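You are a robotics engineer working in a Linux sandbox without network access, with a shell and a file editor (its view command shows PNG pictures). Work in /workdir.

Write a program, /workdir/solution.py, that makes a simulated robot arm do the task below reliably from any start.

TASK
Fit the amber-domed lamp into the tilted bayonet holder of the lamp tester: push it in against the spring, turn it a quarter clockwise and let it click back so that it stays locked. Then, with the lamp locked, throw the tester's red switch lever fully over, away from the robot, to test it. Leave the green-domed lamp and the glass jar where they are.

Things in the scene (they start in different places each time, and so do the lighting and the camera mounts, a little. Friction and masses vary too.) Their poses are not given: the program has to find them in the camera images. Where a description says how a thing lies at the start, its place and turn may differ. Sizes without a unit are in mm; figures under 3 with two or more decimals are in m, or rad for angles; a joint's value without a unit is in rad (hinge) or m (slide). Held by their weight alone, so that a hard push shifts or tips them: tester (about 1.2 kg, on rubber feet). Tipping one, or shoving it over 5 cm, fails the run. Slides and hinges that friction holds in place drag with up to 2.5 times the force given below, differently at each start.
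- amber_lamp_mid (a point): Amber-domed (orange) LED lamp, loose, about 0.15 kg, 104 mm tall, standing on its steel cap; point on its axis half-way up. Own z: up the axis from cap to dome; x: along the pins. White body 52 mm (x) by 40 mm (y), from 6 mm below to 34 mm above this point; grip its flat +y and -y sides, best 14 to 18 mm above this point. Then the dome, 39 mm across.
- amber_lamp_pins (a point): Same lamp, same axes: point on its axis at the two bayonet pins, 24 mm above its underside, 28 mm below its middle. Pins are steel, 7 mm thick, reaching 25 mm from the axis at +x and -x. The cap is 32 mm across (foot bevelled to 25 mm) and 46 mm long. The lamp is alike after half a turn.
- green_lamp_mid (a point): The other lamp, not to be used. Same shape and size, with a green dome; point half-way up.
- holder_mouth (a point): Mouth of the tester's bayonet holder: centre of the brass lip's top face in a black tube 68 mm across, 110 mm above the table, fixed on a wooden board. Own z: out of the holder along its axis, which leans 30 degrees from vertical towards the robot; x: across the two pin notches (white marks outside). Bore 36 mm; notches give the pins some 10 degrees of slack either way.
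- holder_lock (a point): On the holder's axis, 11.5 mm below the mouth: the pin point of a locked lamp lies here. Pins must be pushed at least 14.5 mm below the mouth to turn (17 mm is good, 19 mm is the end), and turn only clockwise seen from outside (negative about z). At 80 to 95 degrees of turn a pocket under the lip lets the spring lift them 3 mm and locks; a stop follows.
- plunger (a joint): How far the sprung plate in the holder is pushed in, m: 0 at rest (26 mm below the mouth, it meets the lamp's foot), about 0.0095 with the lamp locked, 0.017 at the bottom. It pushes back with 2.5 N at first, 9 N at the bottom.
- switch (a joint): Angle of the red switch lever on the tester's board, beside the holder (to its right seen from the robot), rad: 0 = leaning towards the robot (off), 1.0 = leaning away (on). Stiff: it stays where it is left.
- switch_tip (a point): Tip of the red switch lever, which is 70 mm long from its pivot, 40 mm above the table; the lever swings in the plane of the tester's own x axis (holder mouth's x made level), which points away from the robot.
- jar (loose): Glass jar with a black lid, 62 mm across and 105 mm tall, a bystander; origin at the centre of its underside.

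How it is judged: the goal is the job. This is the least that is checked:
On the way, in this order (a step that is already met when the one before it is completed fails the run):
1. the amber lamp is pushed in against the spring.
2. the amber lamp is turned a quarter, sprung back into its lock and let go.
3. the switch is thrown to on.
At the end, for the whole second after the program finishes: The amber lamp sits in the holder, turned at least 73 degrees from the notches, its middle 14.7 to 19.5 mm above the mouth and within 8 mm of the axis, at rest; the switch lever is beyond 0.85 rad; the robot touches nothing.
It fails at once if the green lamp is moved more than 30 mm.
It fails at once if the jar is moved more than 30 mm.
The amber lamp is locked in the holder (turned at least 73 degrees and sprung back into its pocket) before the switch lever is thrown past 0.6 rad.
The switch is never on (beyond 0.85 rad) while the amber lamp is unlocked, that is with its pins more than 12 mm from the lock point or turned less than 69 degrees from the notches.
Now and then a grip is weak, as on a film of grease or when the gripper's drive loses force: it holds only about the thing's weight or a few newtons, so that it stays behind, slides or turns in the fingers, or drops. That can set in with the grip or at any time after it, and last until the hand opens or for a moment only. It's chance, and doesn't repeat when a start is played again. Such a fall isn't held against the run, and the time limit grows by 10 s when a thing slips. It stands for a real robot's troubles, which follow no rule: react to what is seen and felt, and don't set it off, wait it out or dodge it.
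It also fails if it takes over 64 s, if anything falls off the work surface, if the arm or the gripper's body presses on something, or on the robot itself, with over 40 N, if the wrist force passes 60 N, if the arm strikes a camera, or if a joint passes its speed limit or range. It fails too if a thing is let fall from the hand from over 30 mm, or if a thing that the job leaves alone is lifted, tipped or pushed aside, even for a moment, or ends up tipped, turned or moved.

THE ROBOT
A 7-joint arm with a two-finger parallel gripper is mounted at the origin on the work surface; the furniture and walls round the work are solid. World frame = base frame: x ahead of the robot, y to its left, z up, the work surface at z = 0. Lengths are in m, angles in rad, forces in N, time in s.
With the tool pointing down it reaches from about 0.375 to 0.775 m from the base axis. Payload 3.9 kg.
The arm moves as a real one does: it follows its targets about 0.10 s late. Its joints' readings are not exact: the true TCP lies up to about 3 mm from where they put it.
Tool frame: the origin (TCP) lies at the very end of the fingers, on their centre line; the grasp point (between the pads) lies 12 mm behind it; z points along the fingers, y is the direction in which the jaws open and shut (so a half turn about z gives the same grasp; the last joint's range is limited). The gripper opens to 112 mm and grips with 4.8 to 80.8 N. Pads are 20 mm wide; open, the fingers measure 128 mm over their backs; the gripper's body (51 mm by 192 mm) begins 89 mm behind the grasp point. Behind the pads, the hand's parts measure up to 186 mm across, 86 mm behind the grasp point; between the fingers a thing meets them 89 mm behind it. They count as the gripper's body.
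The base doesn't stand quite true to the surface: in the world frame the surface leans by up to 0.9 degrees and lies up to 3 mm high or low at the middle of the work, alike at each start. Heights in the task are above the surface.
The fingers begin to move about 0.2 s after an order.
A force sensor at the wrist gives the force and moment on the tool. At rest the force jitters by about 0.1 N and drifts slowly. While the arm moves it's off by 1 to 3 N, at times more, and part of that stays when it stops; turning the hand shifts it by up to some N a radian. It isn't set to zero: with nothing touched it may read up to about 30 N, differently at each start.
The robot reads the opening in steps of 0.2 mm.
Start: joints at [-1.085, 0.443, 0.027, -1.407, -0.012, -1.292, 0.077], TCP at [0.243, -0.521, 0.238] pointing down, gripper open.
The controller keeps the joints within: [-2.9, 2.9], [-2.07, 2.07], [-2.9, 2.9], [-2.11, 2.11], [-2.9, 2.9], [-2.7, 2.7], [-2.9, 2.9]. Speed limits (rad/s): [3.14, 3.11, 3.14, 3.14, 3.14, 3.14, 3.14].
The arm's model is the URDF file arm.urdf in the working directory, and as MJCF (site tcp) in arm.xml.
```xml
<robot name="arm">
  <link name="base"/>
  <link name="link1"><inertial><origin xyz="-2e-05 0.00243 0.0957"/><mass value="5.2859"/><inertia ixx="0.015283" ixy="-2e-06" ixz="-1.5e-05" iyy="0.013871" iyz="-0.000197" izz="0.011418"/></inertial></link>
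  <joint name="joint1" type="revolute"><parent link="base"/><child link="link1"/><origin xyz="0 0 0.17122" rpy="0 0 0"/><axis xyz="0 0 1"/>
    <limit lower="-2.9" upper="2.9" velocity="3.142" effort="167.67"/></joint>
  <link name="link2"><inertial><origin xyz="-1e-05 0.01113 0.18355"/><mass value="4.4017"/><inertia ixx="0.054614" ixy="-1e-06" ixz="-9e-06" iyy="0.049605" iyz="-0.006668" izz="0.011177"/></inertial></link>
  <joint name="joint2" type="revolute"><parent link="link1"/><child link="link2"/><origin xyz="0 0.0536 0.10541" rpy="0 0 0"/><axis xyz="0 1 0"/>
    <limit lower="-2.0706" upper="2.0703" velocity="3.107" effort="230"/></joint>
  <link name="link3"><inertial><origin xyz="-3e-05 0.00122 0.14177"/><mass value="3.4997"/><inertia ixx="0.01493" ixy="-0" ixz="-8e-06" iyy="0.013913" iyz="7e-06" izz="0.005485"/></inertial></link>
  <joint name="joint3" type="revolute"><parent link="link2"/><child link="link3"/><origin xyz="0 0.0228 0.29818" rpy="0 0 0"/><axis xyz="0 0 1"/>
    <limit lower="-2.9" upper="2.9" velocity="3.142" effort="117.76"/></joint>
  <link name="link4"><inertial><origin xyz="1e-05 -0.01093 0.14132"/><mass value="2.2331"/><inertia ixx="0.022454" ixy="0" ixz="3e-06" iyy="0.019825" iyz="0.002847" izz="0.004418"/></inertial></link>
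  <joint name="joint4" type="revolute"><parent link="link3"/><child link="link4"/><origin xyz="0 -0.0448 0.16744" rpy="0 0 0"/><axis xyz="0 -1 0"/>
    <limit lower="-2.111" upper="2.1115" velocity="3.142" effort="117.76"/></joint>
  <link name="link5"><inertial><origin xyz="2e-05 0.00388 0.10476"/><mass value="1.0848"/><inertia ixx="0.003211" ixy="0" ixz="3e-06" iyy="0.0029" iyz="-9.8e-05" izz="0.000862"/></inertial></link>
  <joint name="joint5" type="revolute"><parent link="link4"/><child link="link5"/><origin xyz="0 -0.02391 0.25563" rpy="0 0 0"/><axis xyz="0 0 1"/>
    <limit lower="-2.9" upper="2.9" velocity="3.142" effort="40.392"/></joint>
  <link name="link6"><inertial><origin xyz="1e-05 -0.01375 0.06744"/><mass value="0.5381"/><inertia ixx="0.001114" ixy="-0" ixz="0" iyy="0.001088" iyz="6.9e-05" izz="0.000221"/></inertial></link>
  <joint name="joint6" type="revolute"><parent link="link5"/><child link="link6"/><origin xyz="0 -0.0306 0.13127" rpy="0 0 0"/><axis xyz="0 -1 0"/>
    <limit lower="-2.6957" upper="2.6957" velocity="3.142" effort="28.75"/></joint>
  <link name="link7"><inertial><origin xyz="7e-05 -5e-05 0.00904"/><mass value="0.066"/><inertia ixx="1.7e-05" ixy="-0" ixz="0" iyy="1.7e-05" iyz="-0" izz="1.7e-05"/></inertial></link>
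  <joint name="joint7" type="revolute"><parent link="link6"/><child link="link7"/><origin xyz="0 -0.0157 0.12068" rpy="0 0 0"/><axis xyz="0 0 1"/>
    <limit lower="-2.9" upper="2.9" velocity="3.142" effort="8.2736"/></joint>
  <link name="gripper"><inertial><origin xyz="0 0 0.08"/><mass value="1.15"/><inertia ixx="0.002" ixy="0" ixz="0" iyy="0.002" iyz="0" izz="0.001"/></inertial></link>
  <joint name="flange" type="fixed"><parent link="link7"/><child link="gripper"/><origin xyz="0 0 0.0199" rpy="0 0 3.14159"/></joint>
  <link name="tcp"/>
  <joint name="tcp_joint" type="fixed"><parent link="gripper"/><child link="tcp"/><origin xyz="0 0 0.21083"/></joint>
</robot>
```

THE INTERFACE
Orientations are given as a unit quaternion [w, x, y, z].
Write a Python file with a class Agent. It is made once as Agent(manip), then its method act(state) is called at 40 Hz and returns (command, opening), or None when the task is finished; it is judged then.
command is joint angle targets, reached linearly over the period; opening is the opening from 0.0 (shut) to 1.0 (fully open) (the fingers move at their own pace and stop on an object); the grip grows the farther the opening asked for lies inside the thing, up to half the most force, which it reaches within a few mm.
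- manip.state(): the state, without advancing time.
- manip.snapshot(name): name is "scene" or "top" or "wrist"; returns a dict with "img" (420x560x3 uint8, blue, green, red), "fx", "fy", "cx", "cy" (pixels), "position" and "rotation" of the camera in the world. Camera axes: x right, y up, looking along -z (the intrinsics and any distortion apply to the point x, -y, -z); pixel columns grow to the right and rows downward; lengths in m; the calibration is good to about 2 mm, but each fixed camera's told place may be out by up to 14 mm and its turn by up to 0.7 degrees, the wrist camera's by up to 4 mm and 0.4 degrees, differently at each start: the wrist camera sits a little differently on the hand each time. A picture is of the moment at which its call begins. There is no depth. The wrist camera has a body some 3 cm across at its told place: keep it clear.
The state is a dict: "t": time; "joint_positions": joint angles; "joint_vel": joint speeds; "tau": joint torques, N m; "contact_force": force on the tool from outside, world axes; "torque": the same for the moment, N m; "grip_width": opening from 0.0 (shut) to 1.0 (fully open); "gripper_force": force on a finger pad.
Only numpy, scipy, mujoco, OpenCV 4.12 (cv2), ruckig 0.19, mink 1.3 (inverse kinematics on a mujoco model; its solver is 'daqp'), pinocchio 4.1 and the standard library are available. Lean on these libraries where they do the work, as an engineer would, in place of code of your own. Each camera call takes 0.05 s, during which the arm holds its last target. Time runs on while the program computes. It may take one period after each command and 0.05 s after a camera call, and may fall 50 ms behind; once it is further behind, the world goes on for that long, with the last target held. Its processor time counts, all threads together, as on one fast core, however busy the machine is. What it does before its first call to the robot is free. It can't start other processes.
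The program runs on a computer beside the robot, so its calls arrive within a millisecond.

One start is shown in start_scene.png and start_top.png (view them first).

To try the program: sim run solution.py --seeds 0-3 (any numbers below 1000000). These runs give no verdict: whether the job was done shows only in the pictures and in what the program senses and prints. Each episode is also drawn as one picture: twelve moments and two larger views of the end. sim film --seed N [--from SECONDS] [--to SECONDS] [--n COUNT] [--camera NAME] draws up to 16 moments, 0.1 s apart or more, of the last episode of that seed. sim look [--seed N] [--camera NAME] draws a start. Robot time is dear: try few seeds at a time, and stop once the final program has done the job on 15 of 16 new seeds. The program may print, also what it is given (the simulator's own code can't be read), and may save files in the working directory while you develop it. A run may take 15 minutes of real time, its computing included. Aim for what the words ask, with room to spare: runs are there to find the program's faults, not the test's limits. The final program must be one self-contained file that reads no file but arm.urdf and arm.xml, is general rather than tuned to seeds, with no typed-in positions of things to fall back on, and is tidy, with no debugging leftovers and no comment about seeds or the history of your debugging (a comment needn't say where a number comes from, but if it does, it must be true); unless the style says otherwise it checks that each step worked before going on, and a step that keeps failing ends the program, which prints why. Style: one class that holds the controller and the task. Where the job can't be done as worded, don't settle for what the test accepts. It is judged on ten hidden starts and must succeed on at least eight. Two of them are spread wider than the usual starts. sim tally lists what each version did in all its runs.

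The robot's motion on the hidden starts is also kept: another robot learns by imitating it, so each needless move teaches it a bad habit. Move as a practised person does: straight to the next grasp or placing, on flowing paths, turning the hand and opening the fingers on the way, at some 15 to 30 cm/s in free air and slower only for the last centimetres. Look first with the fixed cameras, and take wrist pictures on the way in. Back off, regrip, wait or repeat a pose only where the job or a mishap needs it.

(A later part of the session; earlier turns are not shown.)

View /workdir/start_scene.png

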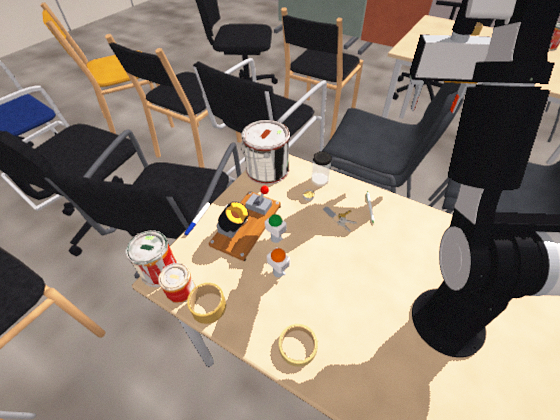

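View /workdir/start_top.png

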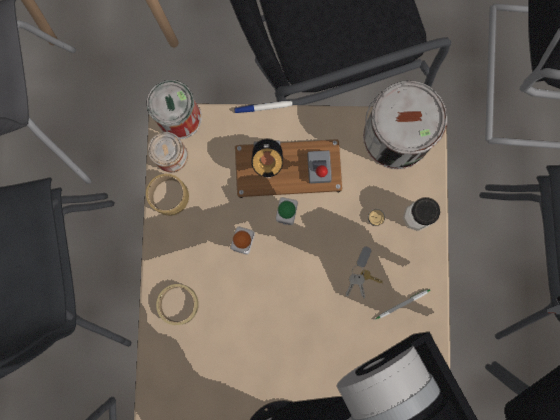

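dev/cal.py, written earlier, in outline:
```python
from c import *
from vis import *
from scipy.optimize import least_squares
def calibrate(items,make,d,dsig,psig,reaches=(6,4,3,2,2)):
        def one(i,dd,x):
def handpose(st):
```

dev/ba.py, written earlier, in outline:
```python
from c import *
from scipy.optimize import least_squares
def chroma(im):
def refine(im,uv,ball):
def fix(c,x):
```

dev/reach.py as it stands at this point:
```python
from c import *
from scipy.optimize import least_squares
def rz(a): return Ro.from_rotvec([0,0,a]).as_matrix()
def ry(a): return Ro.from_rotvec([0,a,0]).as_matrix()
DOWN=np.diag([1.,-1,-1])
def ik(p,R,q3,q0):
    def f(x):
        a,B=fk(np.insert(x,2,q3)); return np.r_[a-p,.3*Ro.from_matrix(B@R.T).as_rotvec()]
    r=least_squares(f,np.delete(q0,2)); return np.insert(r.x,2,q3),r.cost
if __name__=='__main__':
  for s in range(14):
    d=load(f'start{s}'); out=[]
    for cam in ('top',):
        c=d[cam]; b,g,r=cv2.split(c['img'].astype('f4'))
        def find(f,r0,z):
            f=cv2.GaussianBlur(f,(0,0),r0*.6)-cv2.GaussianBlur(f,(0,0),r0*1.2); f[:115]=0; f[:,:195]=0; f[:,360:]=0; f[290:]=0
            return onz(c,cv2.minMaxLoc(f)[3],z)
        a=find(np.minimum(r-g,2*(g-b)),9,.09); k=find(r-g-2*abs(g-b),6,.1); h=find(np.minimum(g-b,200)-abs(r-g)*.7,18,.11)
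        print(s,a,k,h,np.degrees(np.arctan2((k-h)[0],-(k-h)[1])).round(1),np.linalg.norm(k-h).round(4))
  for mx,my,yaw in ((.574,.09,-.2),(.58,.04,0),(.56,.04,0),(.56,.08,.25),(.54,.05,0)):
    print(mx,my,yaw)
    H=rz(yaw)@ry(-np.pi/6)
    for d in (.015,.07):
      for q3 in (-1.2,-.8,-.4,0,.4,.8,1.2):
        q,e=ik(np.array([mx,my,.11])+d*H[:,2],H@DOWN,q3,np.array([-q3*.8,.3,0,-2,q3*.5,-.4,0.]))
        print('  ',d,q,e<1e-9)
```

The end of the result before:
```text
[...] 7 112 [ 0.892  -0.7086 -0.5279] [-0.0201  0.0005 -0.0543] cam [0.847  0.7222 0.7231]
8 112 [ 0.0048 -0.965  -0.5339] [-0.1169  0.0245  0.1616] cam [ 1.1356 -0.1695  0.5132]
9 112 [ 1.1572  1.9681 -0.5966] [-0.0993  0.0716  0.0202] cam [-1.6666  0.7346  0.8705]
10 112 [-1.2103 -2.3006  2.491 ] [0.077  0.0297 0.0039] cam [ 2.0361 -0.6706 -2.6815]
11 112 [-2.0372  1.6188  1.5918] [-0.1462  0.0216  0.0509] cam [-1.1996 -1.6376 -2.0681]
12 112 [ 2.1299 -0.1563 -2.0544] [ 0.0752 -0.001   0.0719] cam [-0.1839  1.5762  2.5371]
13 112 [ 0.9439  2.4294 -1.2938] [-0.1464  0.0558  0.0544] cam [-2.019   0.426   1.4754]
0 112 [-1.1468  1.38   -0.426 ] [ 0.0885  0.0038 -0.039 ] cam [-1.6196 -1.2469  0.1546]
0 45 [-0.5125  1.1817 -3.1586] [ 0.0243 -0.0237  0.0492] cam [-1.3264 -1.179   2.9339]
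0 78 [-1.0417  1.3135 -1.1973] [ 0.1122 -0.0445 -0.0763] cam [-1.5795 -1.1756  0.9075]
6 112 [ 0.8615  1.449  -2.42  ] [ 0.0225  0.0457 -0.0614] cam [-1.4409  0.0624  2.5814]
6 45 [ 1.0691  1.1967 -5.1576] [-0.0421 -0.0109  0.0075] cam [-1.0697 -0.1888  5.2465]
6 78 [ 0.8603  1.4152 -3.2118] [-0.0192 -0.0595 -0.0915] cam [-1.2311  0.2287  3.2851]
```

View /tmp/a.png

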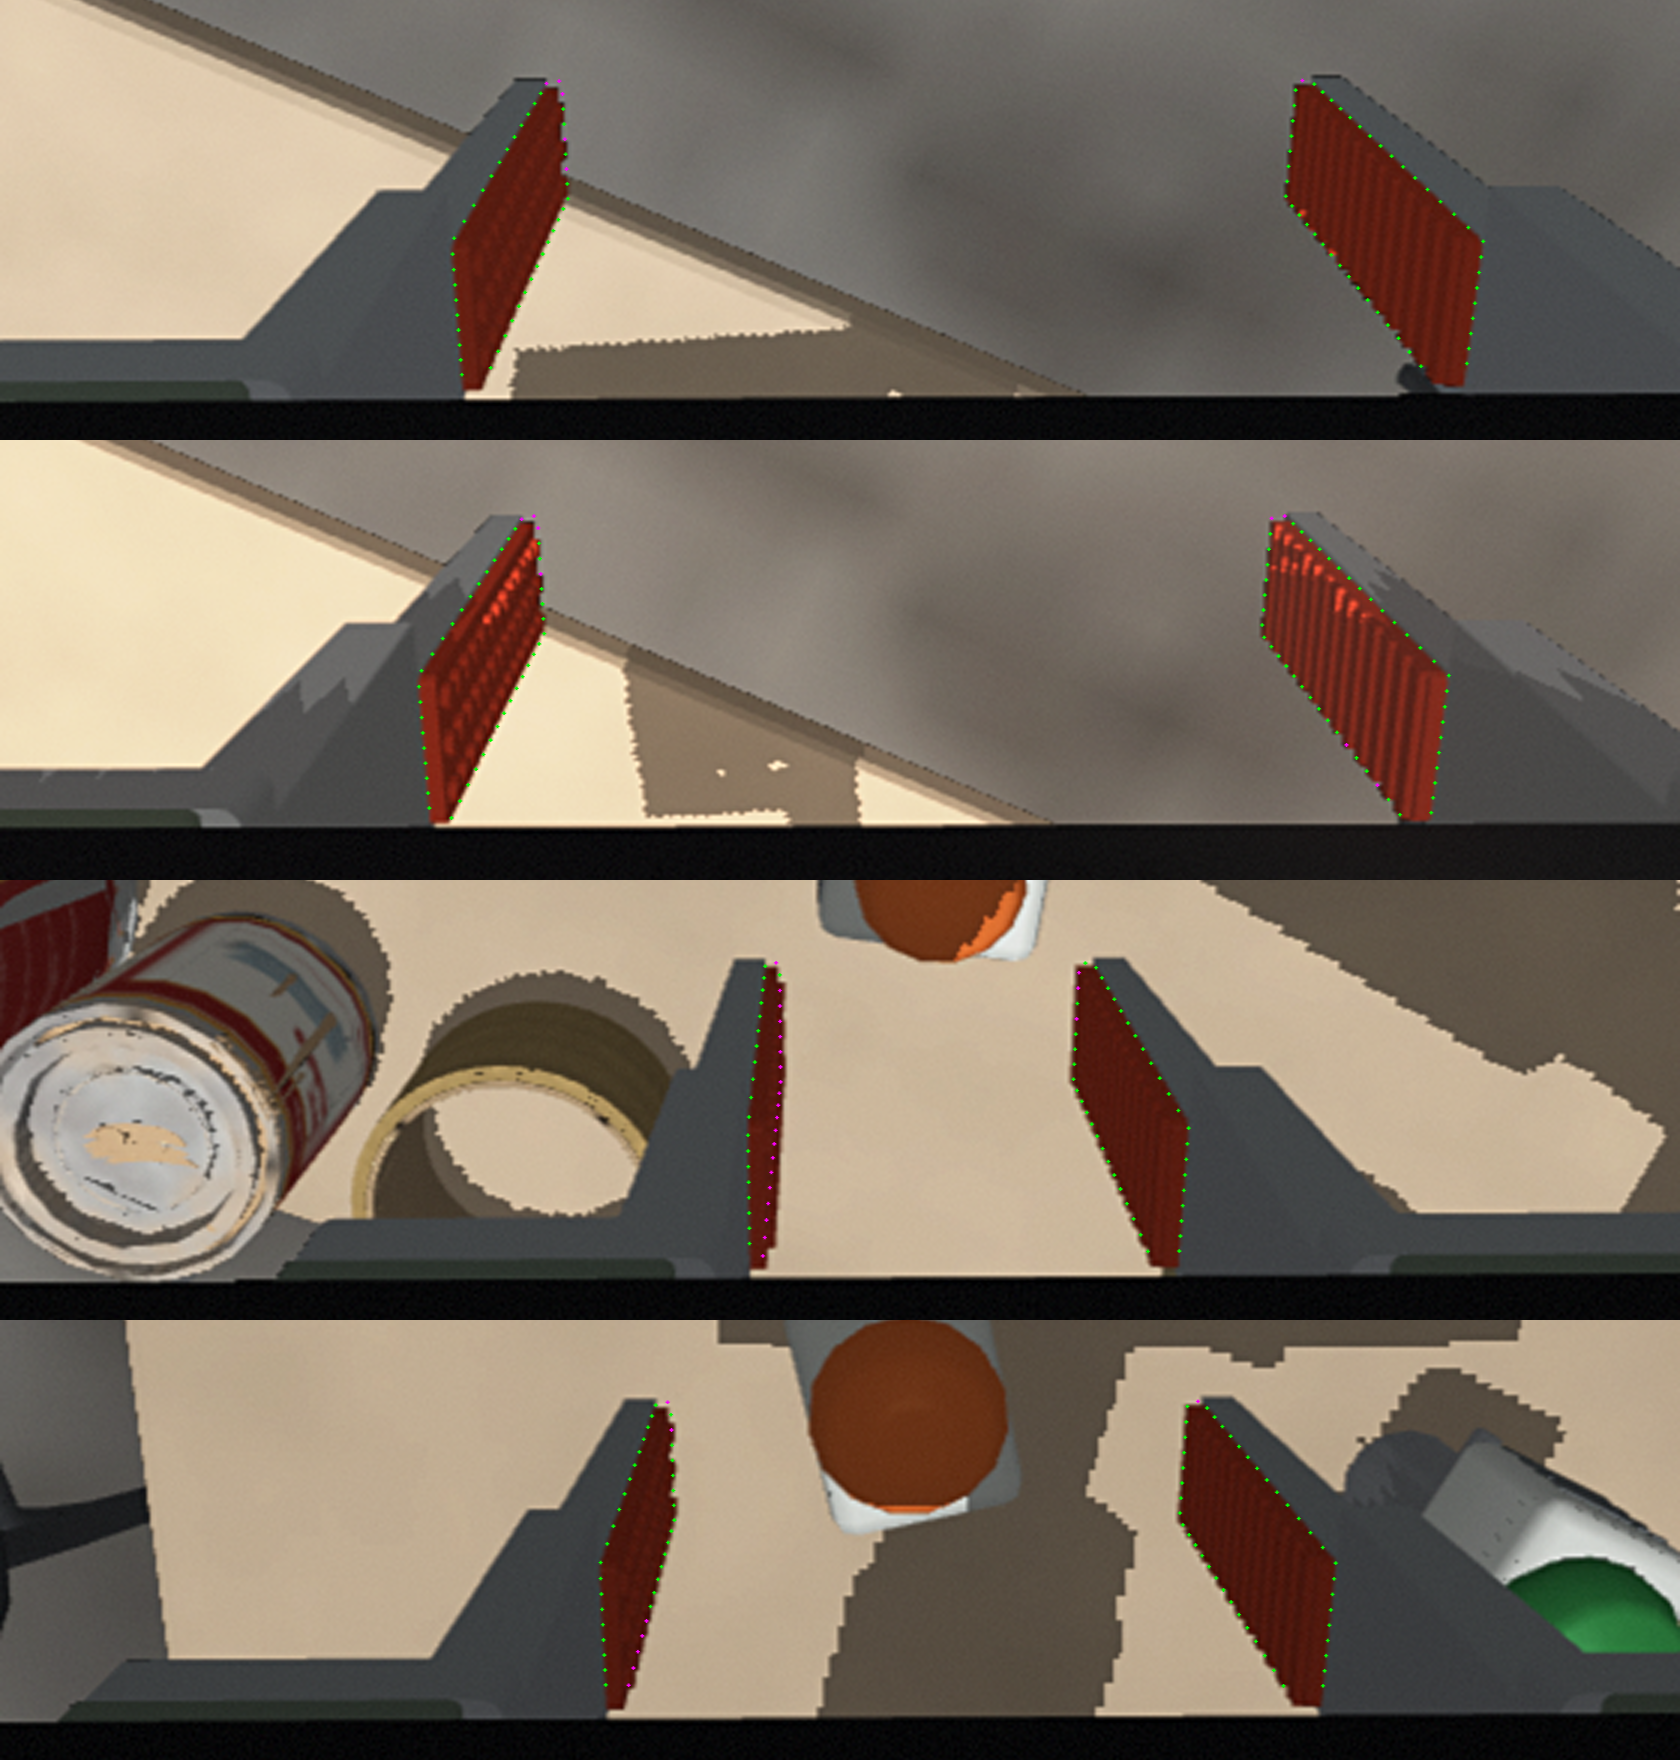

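```bash
cd /workdir/dev; cat > cal2.py <<'E'
from cal import *
import ba
PD=[10.42,0.83,1.8,-55.86,-1.02,9.73,0.19,2.3]
def handeye(c):
    m=np.zeros((420,560),'u1'); m[346:]=1; v=mkview(c); g=handpose(c['st'])
    T,q=fit(v,pads(PD,112),g,np.r_[[.003]*3,[.004]*3],m,(12,8,5,3,2),step=4); return inv(v.pose)@g@inv(T)@v.pose
def handmask(v,hand,w):
    m=np.zeros((420,560),'u1'); m[342:]=1
    for s in (-1,1):
        for b in (box((-11,11),(s*w/2,s*(w/2+9)),(-40,0)),box((-11,11),(s*w/2,s*(w/2+18)),(-85,-36))): paint(m,project(v,apply(hand,b)))
    return m
MOUTH=pose((0,0,.11),(0,-np.pi/6,0))
def tester(d,_):
    lip,tube,tl,sx,sy,sz,hx,hy,sr,bx,by,bz,br,ex,ey,ez0,ez1,tz=d
    return [Part(ball(br,(bx,by,bz)),RED),Part(apply(MOUTH,lathe([(lip,0)],n=36)),BRIGHT),Part(apply(MOUTH,lathe([(tube,tz),(tube,-tl)],n=36)),-BRIGHT)]+\
      [Part(lathe([(sr,0)],(sx+a*hx,sy+b*hy,sz),12),-WARM,False) for a in (-1,1) for b in (-1,1)]+[Part(box((sx-ex,sx+ex),(sy-ey,sy+ey),(ez0,ez1),2),WARM)]
def lamp(d,_):
    r,h,z0,bx,by,bev,zt,zb,cr=d
    return [Part(lathe([(r*np.cos(a),z0+h*np.sin(a)) for a in np.linspace(0,1.45,8)]),WARM),Part(box((-bx,bx),(-by,by),(zb,zt),bev),-WARM),Part(lathe([(cr,-6),(cr,-48),(12.5,-52)]),-WARM)]
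if __name__=='__main__':
  items=[];imgs=[];li=[];limgs=[]
  for n in ('p1_0','p1_6'):
    P=load(n)['pics'][1:]; C=handeye(P[0]); Xs=ba.SOL[n,0][7:].reshape(-1,3)
    e=Xs[0]+Xs[2]-Xs[1]-Xs[3]; yaw=np.arctan2(-e[0],e[1]); T=pose(Xs[:4].mean(0)*[1,1,0],(0,0,yaw))@pose((-.018,.05,0))
    v=mkview(P[6],C); cc=dict(P[6],position=v.pose[:3,3]); mo=onz(cc,(286,188) if n=='p1_6' else (299,185),.11); print(apply(inv(T),mo),apply(inv(T),Xs)); 
    T[:2,3]=mo[:2]; rel=apply(inv(T),Xs)*1e3
    for c in P[1:11]:
        v=mkview(c,C); items.append([v,T.copy(),handmask(v,handpose(c['st']),c['st']['grip_width']*112),0]); imgs.append(c['img'])
    L=tri([(dict(P[i],position=mkview(P[i],C).pose[:3,3]),uv) for i,uv in ({'p1_6':((5,(289,81)),(10,(291,231))),'p1_0':((5,(449,191)),(10,(302,251)))}[n])]); print('lamp',L)
    for i in ({'p1_6':(1,2,3,4,5,7,8,9,10),'p1_0':(2,3,4,5,7,8,9,10,11)}[n]):
        c=P[i]; v=mkview(c,C); li.append([v,pose((L[0],L[1],.052),(0,0,{'p1_6':.43,'p1_0':.2}[n])),handmask(v,handpose(c['st']),c['st']['grip_width']*112),0]); limgs.append(c['img'])
  s=rel[:4].mean(0)
  d,G=calibrate(items,tester,[31,34,62,s[0],s[1],s[2],50.6,109.2,5.6,*rel[4],13,60,118,4,15,0],[1,1,5,3,3,3,.05,.1,1,3,3,3,1,3,3,3,2,1],np.r_[[.003]*3,[.006]*3],(10,6,4,3,2,2))
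  for it in items: print(it[1][:3,3]*1e3,np.degrees(Ro.from_matrix(it[1][:3,:3]).as_euler('ZYX')))
  t=[draw(imgs[i],items[i][0],tester(d,0),items[i][1],items[i][2]) for i in (0,5,14,16)]
  cv2.imwrite('/tmp/a.png',np.vstack([np.hstack(t[:2]),np.hstack(t[2:])]))
  d,G=calibrate(li,lamp,[19.5,18,34,26,20,3,34,-6,16],[1,1,1,.5,.5,2,.5,.5,.5],np.r_[[.003]*3,.01,.01,.3],(10,6,4,3,2,2))
  for it in li: print(it[1][:3,3]*1e3,np.degrees(Ro.from_matrix(it[1][:3,:3]).as_euler('ZYX')))
  t=[]
  for it,im in zip(li,limgs):
    u=(project(it[0],apply(it[1],np.array([0,0,.02])))*3).astype(int); t.append(cv2.getRectSubPix(draw(im,it[0],lamp(d,0),it[1],it[2],3),(360,400),(int(u[0]),int(u[1]))))
  cv2.imwrite('/tmp/b.png',np.vstack([np.hstack(t[i*6:i*6+6]) for i in range(3)]))
E
python cal2.py
```

View /tmp/a.png

View /tmp/b.png

```text
[ 0.0088 -0.0065  0.11  ] [[ 0.0686  0.0592  0.0127]
 [ 0.0685 -0.159   0.0151]
 [-0.0326  0.0587  0.0151]
 [-0.0325 -0.1589  0.0147]
 [-0.0155 -0.1193  0.0992]]
lamp [0.4682 0.1302 0.0868]
[ 0.0116 -0.0056  0.11  ] [[ 0.0686  0.0596  0.0147]
 [ 0.0687 -0.1594  0.016 ]
 [-0.0326  0.0592  0.0158]
 [-0.0327 -0.1594  0.0173]
 [-0.0189 -0.1195  0.1   ]]
lamp [ 0.5196 -0.0507  0.0821]
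dims [  30.89   33.44   68.26    5.78  -44.62   20.31   50.59  109.13    5.01  -31.33 -113.89  102.64   12.88   59.63  119.12    3.49   16.81   -0.75] 
 +- [0.05 0.05 0.26 0.12 0.11 0.31 0.04 0.08 0.04 0.1  0.16 0.32 0.05 0.08 0.13 0.75 0.36 0.18] med 0.12
[563.4074  92.0193  -0.9531] [-11.2281   0.3039   0.0725]
[563.1514  91.8729  -1.1843] [-11.2282   0.3837   0.0237]
[563.0082  91.1346  -1.8353] [-11.2764   0.4241  -0.1643]
[564.4033  90.8186  -1.4331] [-11.2891   0.0137   0.0186]
[563.8565  90.1557  -1.5603] [-11.2563   0.0149  -0.1709]
[561.7252  90.4758  -3.2985] [-11.1599   0.3072  -0.0634]
[562.6449  89.9056  -2.7394] [-11.1589  -0.0429  -0.0608]
[562.8215  90.2768  -2.9416] [-11.2316   0.0123  -0.0802]
[563.1815  90.8262  -2.0909] [-11.272    0.0642  -0.1045]
[562.9879  91.0572  -2.7292] [-11.3092   0.241   -0.0355]
[624.5178  50.0912  -0.3559] [-3.0605  0.3004  0.0182]
[624.5173  49.8939  -0.7738] [-3.0788  0.301  -0.0279]
[624.6562  49.4028  -1.0323] [-3.075   0.3227 -0.157 ]
[625.1229  49.7011  -0.8684] [-3.0938  0.147   0.1121]
[625.1059  49.4548  -1.0335] [-3.0382  0.0606 -0.0297]
[623.3033  49.7626  -2.6091] [-2.9919  0.2725 -0.002 ]
[624.1594  49.752   -2.4187] [-2.9443 -0.01    0.0856]
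[624.2212  49.7879  -2.0681] [-2.9866  0.0117  0.1242]
[624.8301  49.2253  -0.7889] [-3.0813  0.1228  0.0548]
[624.8724  48.8725  -1.2976] [-3.1132  0.2234  0.0755]
dims [19.43 19.53 34.91 26.08 19.9   5.32 33.17 -6.1  15.41] 
 +- [0.06 0.65 0.39 0.1  0.09 0.2  0.38 0.4  0.2 ] med 0.24
[467.4297 130.5802  51.3636] [12.5126  0.1246 -0.0213]
[467.5796 130.2725  51.538 ] [14.8123 -0.1323  0.2862]
[468.54   129.4908  51.0633] [12.8731  0.0653  0.2523]
[467.7912 128.4844  52.5602] [13.1879  0.109   0.0081]
[466.6126 128.4451  50.4729] [13.3331 -0.0609 -0.0222]
[466.6046 128.6677  50.8019] [12.9653 -0.0913  0.0176]
[467.5655 129.7894  50.8915] [12.935  -0.1631 -0.0408]
[467.5804 129.9249  50.4553] [13.0799 -0.0063  0.0372]
[468.2371 129.9906  50.2382] [12.7842  0.7902  0.1764]
[520.0475 -49.5688  52.8205] [26.0465  0.1627  0.0959]
[520.0656 -49.5295  52.7256] [26.1057  0.218   0.0858]
[520.2113 -49.9033  52.1854] [27.2401  0.141   0.07  ]
[520.4894 -49.9197  51.8007] [26.6365 -0.1099 -0.0216]
[520.3982 -50.0275  52.0631] [25.2986 -0.1029 -0.0929]
[519.3302 -50.0503  50.7155] [26.559   0.1491  0.4603]
[519.6406 -50.0981  50.47  ] [28.3688  0.0402 -0.0479]
[520.2311 -50.4893  52.3906] [26.7369 -0.0402 -0.0689]
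[520.3912 -50.7007  51.6456] [27.0157 -0.2022 -0.01  ]
```

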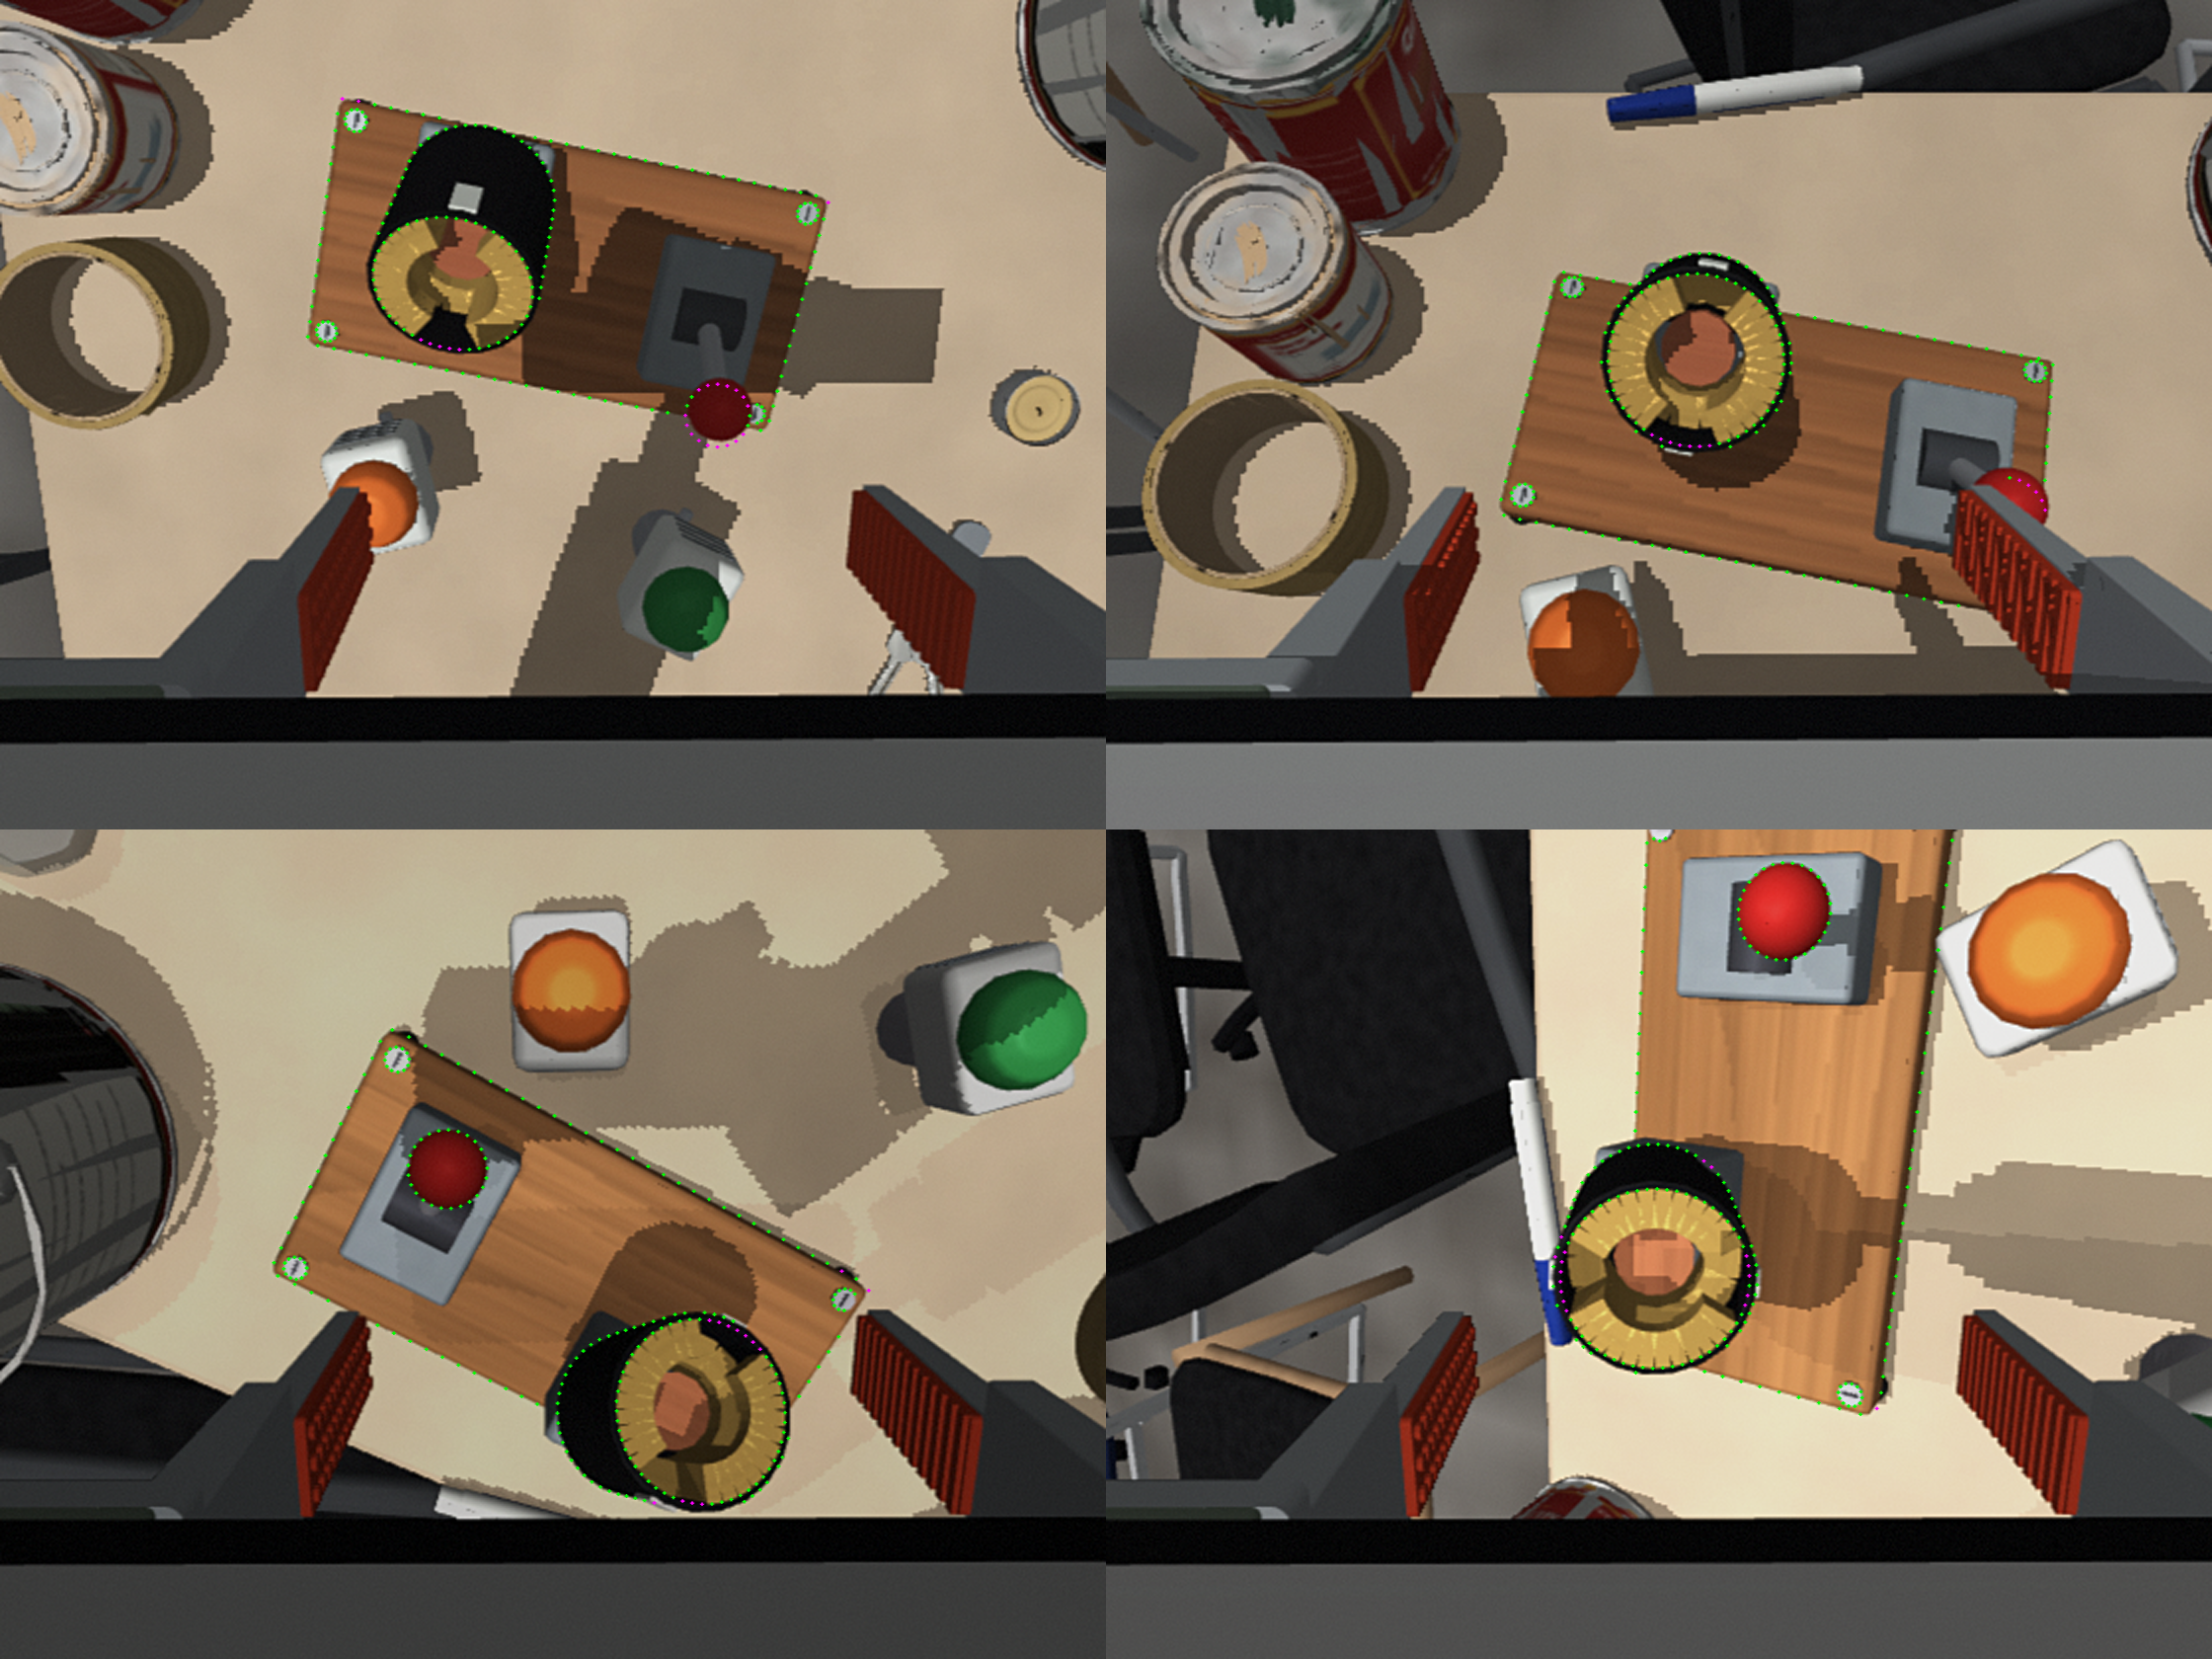

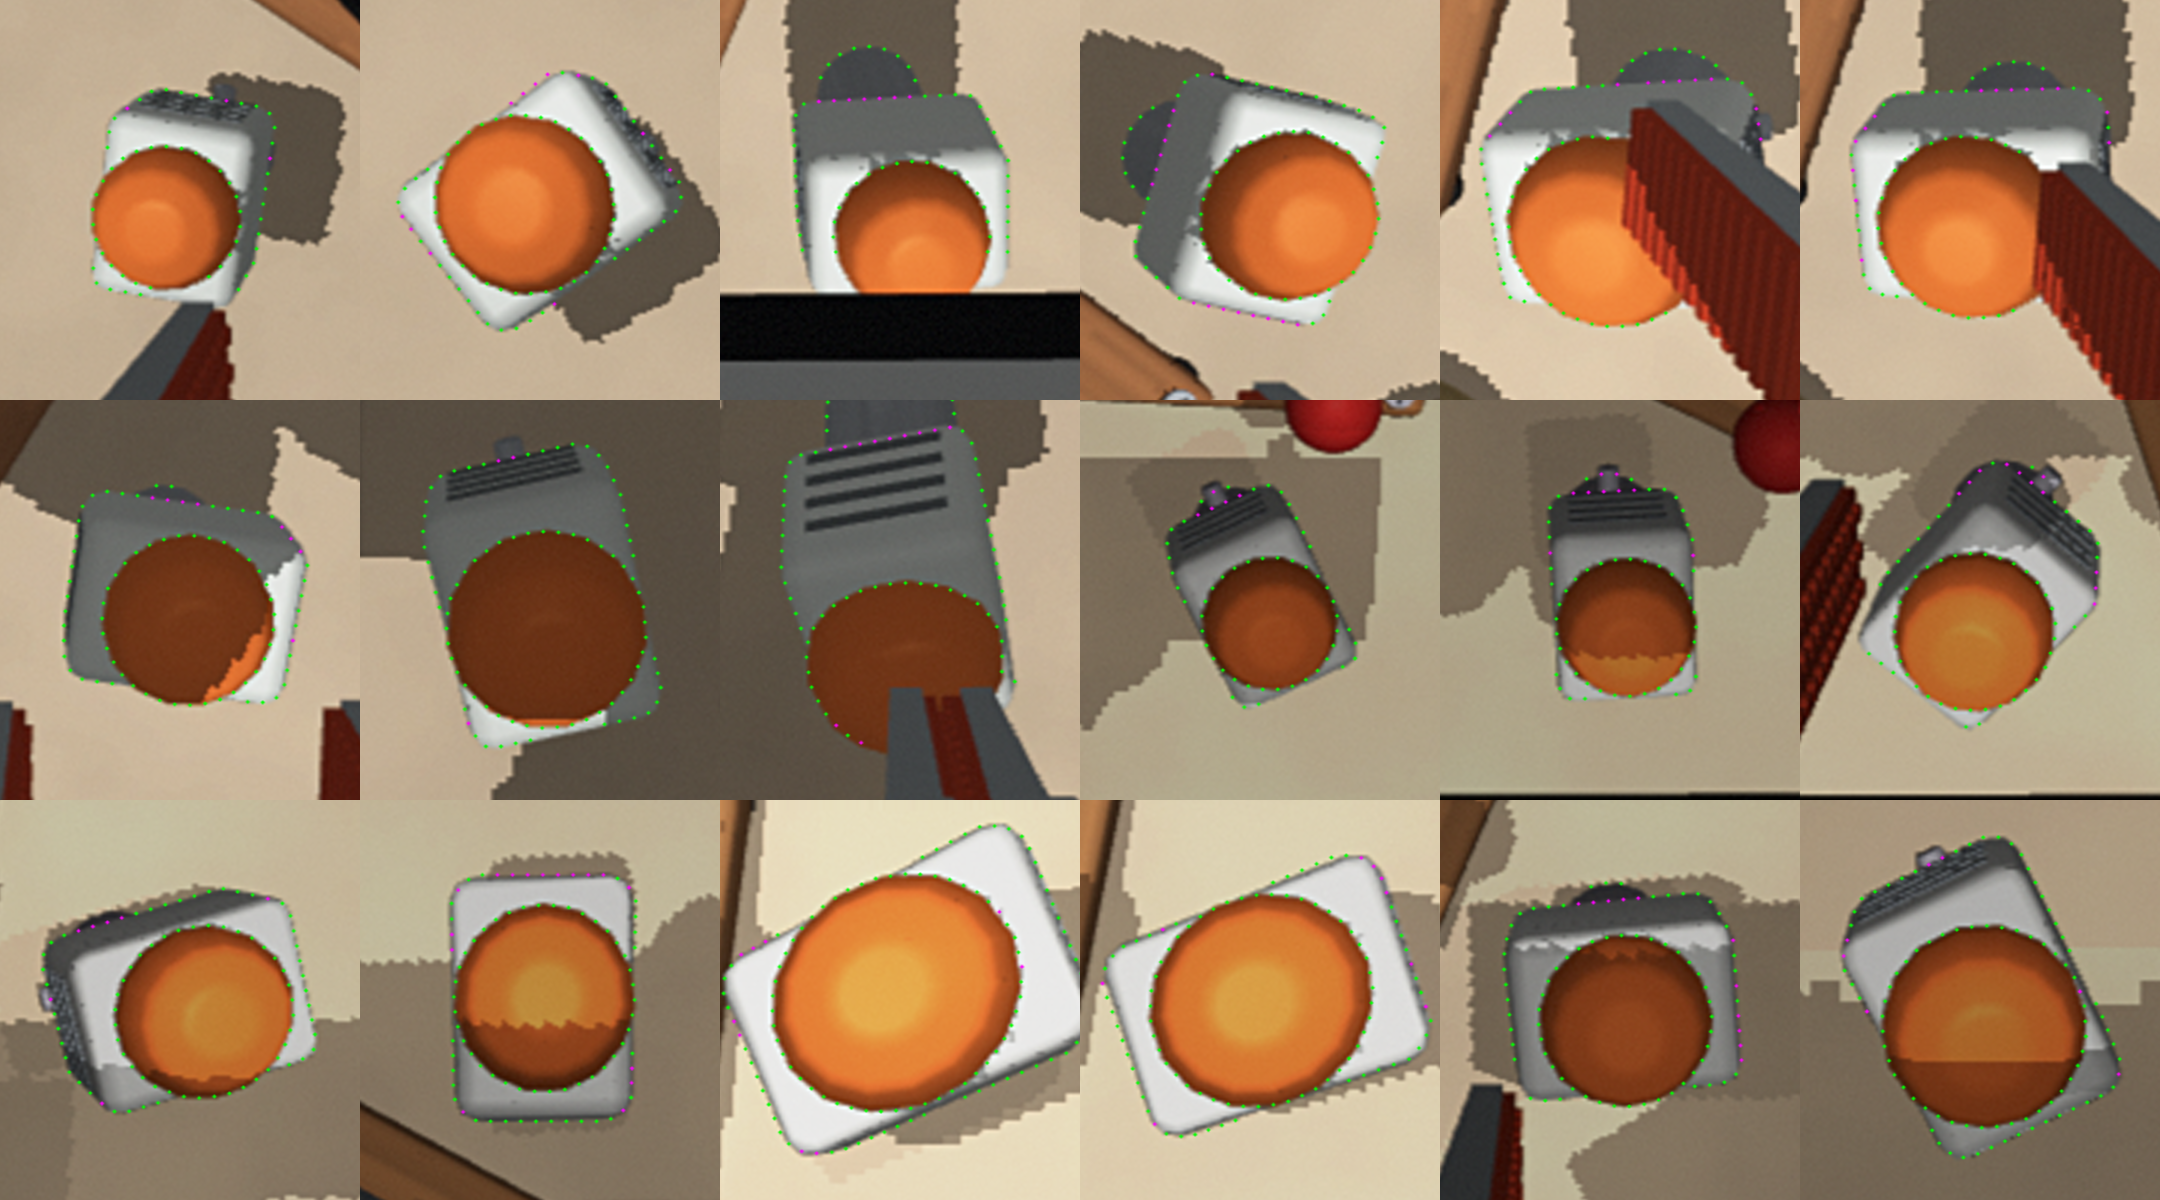

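```bash
cd /workdir/dev; sed -e 's/Part(ball(br,(bx,by,bz)),RED)/Part(ball(br+3,(bx,by,bz)),None)/' -e 's/50.6,109.2,5.6/51,110,5.0/' -e 's/3,3,3,.05,.1,1/3,3,3,.01,.01,1/' -e 's/np.r_\[\[.003\]\*3,\[.006\]\*3\]/np.r_[[.006]*3,[.008]*3]/' cal2.py > cal3.py; python cal3.py | grep -A22 -m1 dims; python - <<'E'
from reach import *
for mx,my,yaw in ((.66,.1,0),(.60,.05,.25),(.6,.0,-.3),(.54,.05,0),(.51,.07,-.2),(.49,.03,0),(.47,.03,0)):
    print(mx,my,yaw)
    H=rz(yaw)@ry(-np.pi/6)
    for q3 in (-.7,-1.,-1.3,-1.6):
        print('  ',*[ik(np.array([mx,my,.11])+d*H[:,2],H@DOWN,q3,np.array([-q3*.8,.6,0,-2,.8,-.6,-.5]))[0].round(2) for d in (.015,.085)])
E
```

```text
dims [  31.15   33.73   68.83    5.84  -45.01   19.71   51.    110.      5.05  -30.5  -113.94  100.02   13.     60.11  120.09    2.59   16.16   -0.75] 
 +- [0.05 0.05 0.27 0.14 0.12 0.34 0.01 0.01 0.04 3.   3.   3.   1.   0.07 0.11 0.79 0.4  0.19] med 0.12
[563.0869  92.3325  -3.7811] [-11.2304   0.3081   0.0815]
[562.9212  91.9239  -3.8489] [-11.2333   0.3953   0.0338]
[563.2076  90.9231  -4.1388] [-11.2856   0.4408  -0.1513]
[564.499   91.8396  -3.7227] [-11.2998   0.0083   0.0066]
[564.6951  90.9636  -3.8904] [-11.262    0.0409  -0.1936]
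[562.492   90.3517  -5.7642] [-11.1612   0.3363  -0.0611]
[563.8692  90.5836  -4.8957] [-11.1873  -0.031   -0.0787]
[563.8074  90.8494  -5.0831] [-11.2427   0.0327  -0.0962]
[563.5134  91.0797  -4.3248] [-11.2769   0.0801  -0.1022]
[563.0208  90.6042  -4.5533] [-11.3125   0.2562  -0.0364]
[624.1471  50.4607  -3.1293] [-3.0542  0.3121  0.0238]
[624.2373  50.0048  -3.3562] [-3.0752  0.3211 -0.0137]
[624.7875  49.2577  -3.2743] [-3.0692  0.3475 -0.1492]
[625.1323  50.7862  -3.1261] [-3.0813  0.1695  0.1154]
[625.8689  50.3235  -3.3276] [-3.043   0.0913 -0.0496]
[624.0202  49.7168  -5.0296] [-2.997   0.2939  0.008 ]
[625.2742  50.4843  -4.4974] [-2.9647  0.0066  0.0708]
[625.1487  50.6643  -4.1418] [-2.9887  0.0454  0.117 ]
[625.261   50.6518  -2.9285] [-3.0535  0.1902  0.0511]
[625.0743  49.6327  -3.1551] [-3.119   0.2432  0.0644]
dims [19.43 19.53 34.91 26.08 19.9   5.32 33.17 -6.1  15.41] 
0.66 0.1 0
   [ 0.74  0.7  -0.7  -1.7   0.74 -0.44 -0.33] [ 0.81  0.54 -0.7  -1.76  0.45 -0.47 -0.08]
   [ 0.85  0.88 -1.   -1.64  1.14 -0.63 -0.61] [ 0.94  0.71 -1.   -1.69  0.88 -0.62 -0.41]
   [ 0.91  1.11 -1.3  -1.62  1.47 -0.89 -0.76] [ 0.99  0.94 -1.3  -1.66  1.26 -0.86 -0.65]
   [ 0.89  1.37 -1.6  -1.62  1.74 -1.21 -0.8 ] [ 0.96  1.21 -1.6  -1.65  1.57 -1.18 -0.77]
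0.6 0.05 0.25
   [ 0.57  0.58 -0.7  -1.85  1.07 -0.52 -1.07] [ 0.63  0.39 -0.7  -1.89  0.75 -0.53 -0.79]
   [ 0.72  0.76 -1.   -1.81  1.34 -0.73 -1.23] [ 0.79  0.56 -1.   -1.84  1.06 -0.69 -1.03]
   [ 0.79  1.01 -1.3  -1.79  1.59 -1.03 -1.32] [ 0.85  0.81 -1.3  -1.81  1.36 -0.96 -1.21]
   [ 0.76  1.32 -1.6  -1.79  1.82 -1.4  -1.33] [ 0.82  1.12 -1.6  -1.81  1.63 -1.34 -1.31]
0.6 0.0 -0.3
   [ 0.72  0.61 -0.7  -1.89  0.43 -0.31  0.13] [ 0.82  0.42 -0.7  -1.95  0.03 -0.4   0.51]
   [ 0.85  0.79 -1.   -1.81  0.99 -0.49 -0.34] [ 0.97  0.6  -1.   -1.86  0.58 -0.49  0.03]
   [ 0.9   1.04 -1.3  -1.78  1.38 -0.77 -0.59] [ 1.02  0.85 -1.3  -1.81  1.08 -0.71 -0.37]
   [ 0.87  1.34 -1.6  -1.78  1.66 -1.13 -0.68] [ 0.98  1.16 -1.6  -1.8   1.45 -1.06 -0.6 ]
0.54 0.05 0
   [ 0.78  0.47 -0.7  -2.03  0.74 -0.28 -0.45] [ 0.91  0.25 -0.7  -2.11  0.08 -0.33  0.2 ]
   [ 0.93  0.65 -1.   -1.97  1.19 -0.48 -0.83] [ 1.1   0.41 -1.   -2.03  0.6  -0.41 -0.27]
   [ 1.    0.92 -1.3  -1.95  1.5  -0.79 -1.02] [ 1.15  0.67 -1.3  -1.98  1.13 -0.65 -0.73]
   [ 0.96  1.27 -1.6  -1.95  1.74 -1.21 -1.09] [ 1.09  1.03 -1.6  -1.96  1.5  -1.07 -0.99]
0.51 0.07 -0.2
   [ 1.    0.46 -0.7  -2.15 -0.02 -0.19  0.64] [ 1.12  0.22 -0.7  -2.19 -0.46 -0.39  1.06]
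   [ 1.14  0.65 -1.   -2.03  0.85 -0.35 -0.18] [ 1.34  0.4  -1.   -2.11  0.06 -0.37  0.6 ]
   [ 1.19  0.92 -1.3  -1.99  1.34 -0.65 -0.58] [ 1.4   0.68 -1.3  -2.02  0.84 -0.54 -0.13]
   [ 1.14  1.27 -1.6  -1.99  1.63 -1.07 -0.74] [ 1.31  1.04 -1.6  -1.99  1.34 -0.93 -0.55]
0.49 0.03 0
   [ 0.8   0.37 -0.7  -2.17  0.68 -0.21 -0.44] [ 0.97  0.09 -0.7  -2.27 -0.27 -0.31  0.52]
   [ 0.95  0.54 -1.   -2.1   1.18 -0.4  -0.89] [ 1.22  0.22 -1.   -2.2   0.15 -0.32  0.15]
   [ 1.03  0.82 -1.3  -2.08  1.5  -0.73 -1.13] [ 1.28  0.5  -1.3  -2.1   0.94 -0.51 -0.61]
   [ 0.98  1.21 -1.6  -2.08  1.73 -1.2  -1.21] [ 1.16  0.91 -1.6  -2.08  1.44 -0.98 -1.05]
0.47 0.03 0
   [ 0.84  0.32 -0.7  -2.22  0.57 -0.18 -0.32] [ 1.01  0.02 -0.7  -2.33 -0.46 -0.33  0.72]
   [ 0.99  0.49 -1.   -2.15  1.14 -0.36 -0.86] [ 1.32  0.11 -1.   -2.29 -0.26 -0.31  0.58]
   [ 1.07  0.78 -1.3  -2.12  1.49 -0.69 -1.14] [ 1.4   0.41 -1.3  -2.17  0.75 -0.42 -0.4 ]
   [ 1.01  1.18 -1.6  -2.13  1.72 -1.18 -1.24] [ 1.23  0.86 -1.6  -2.12  1.39 -0.91 -1.03]
```

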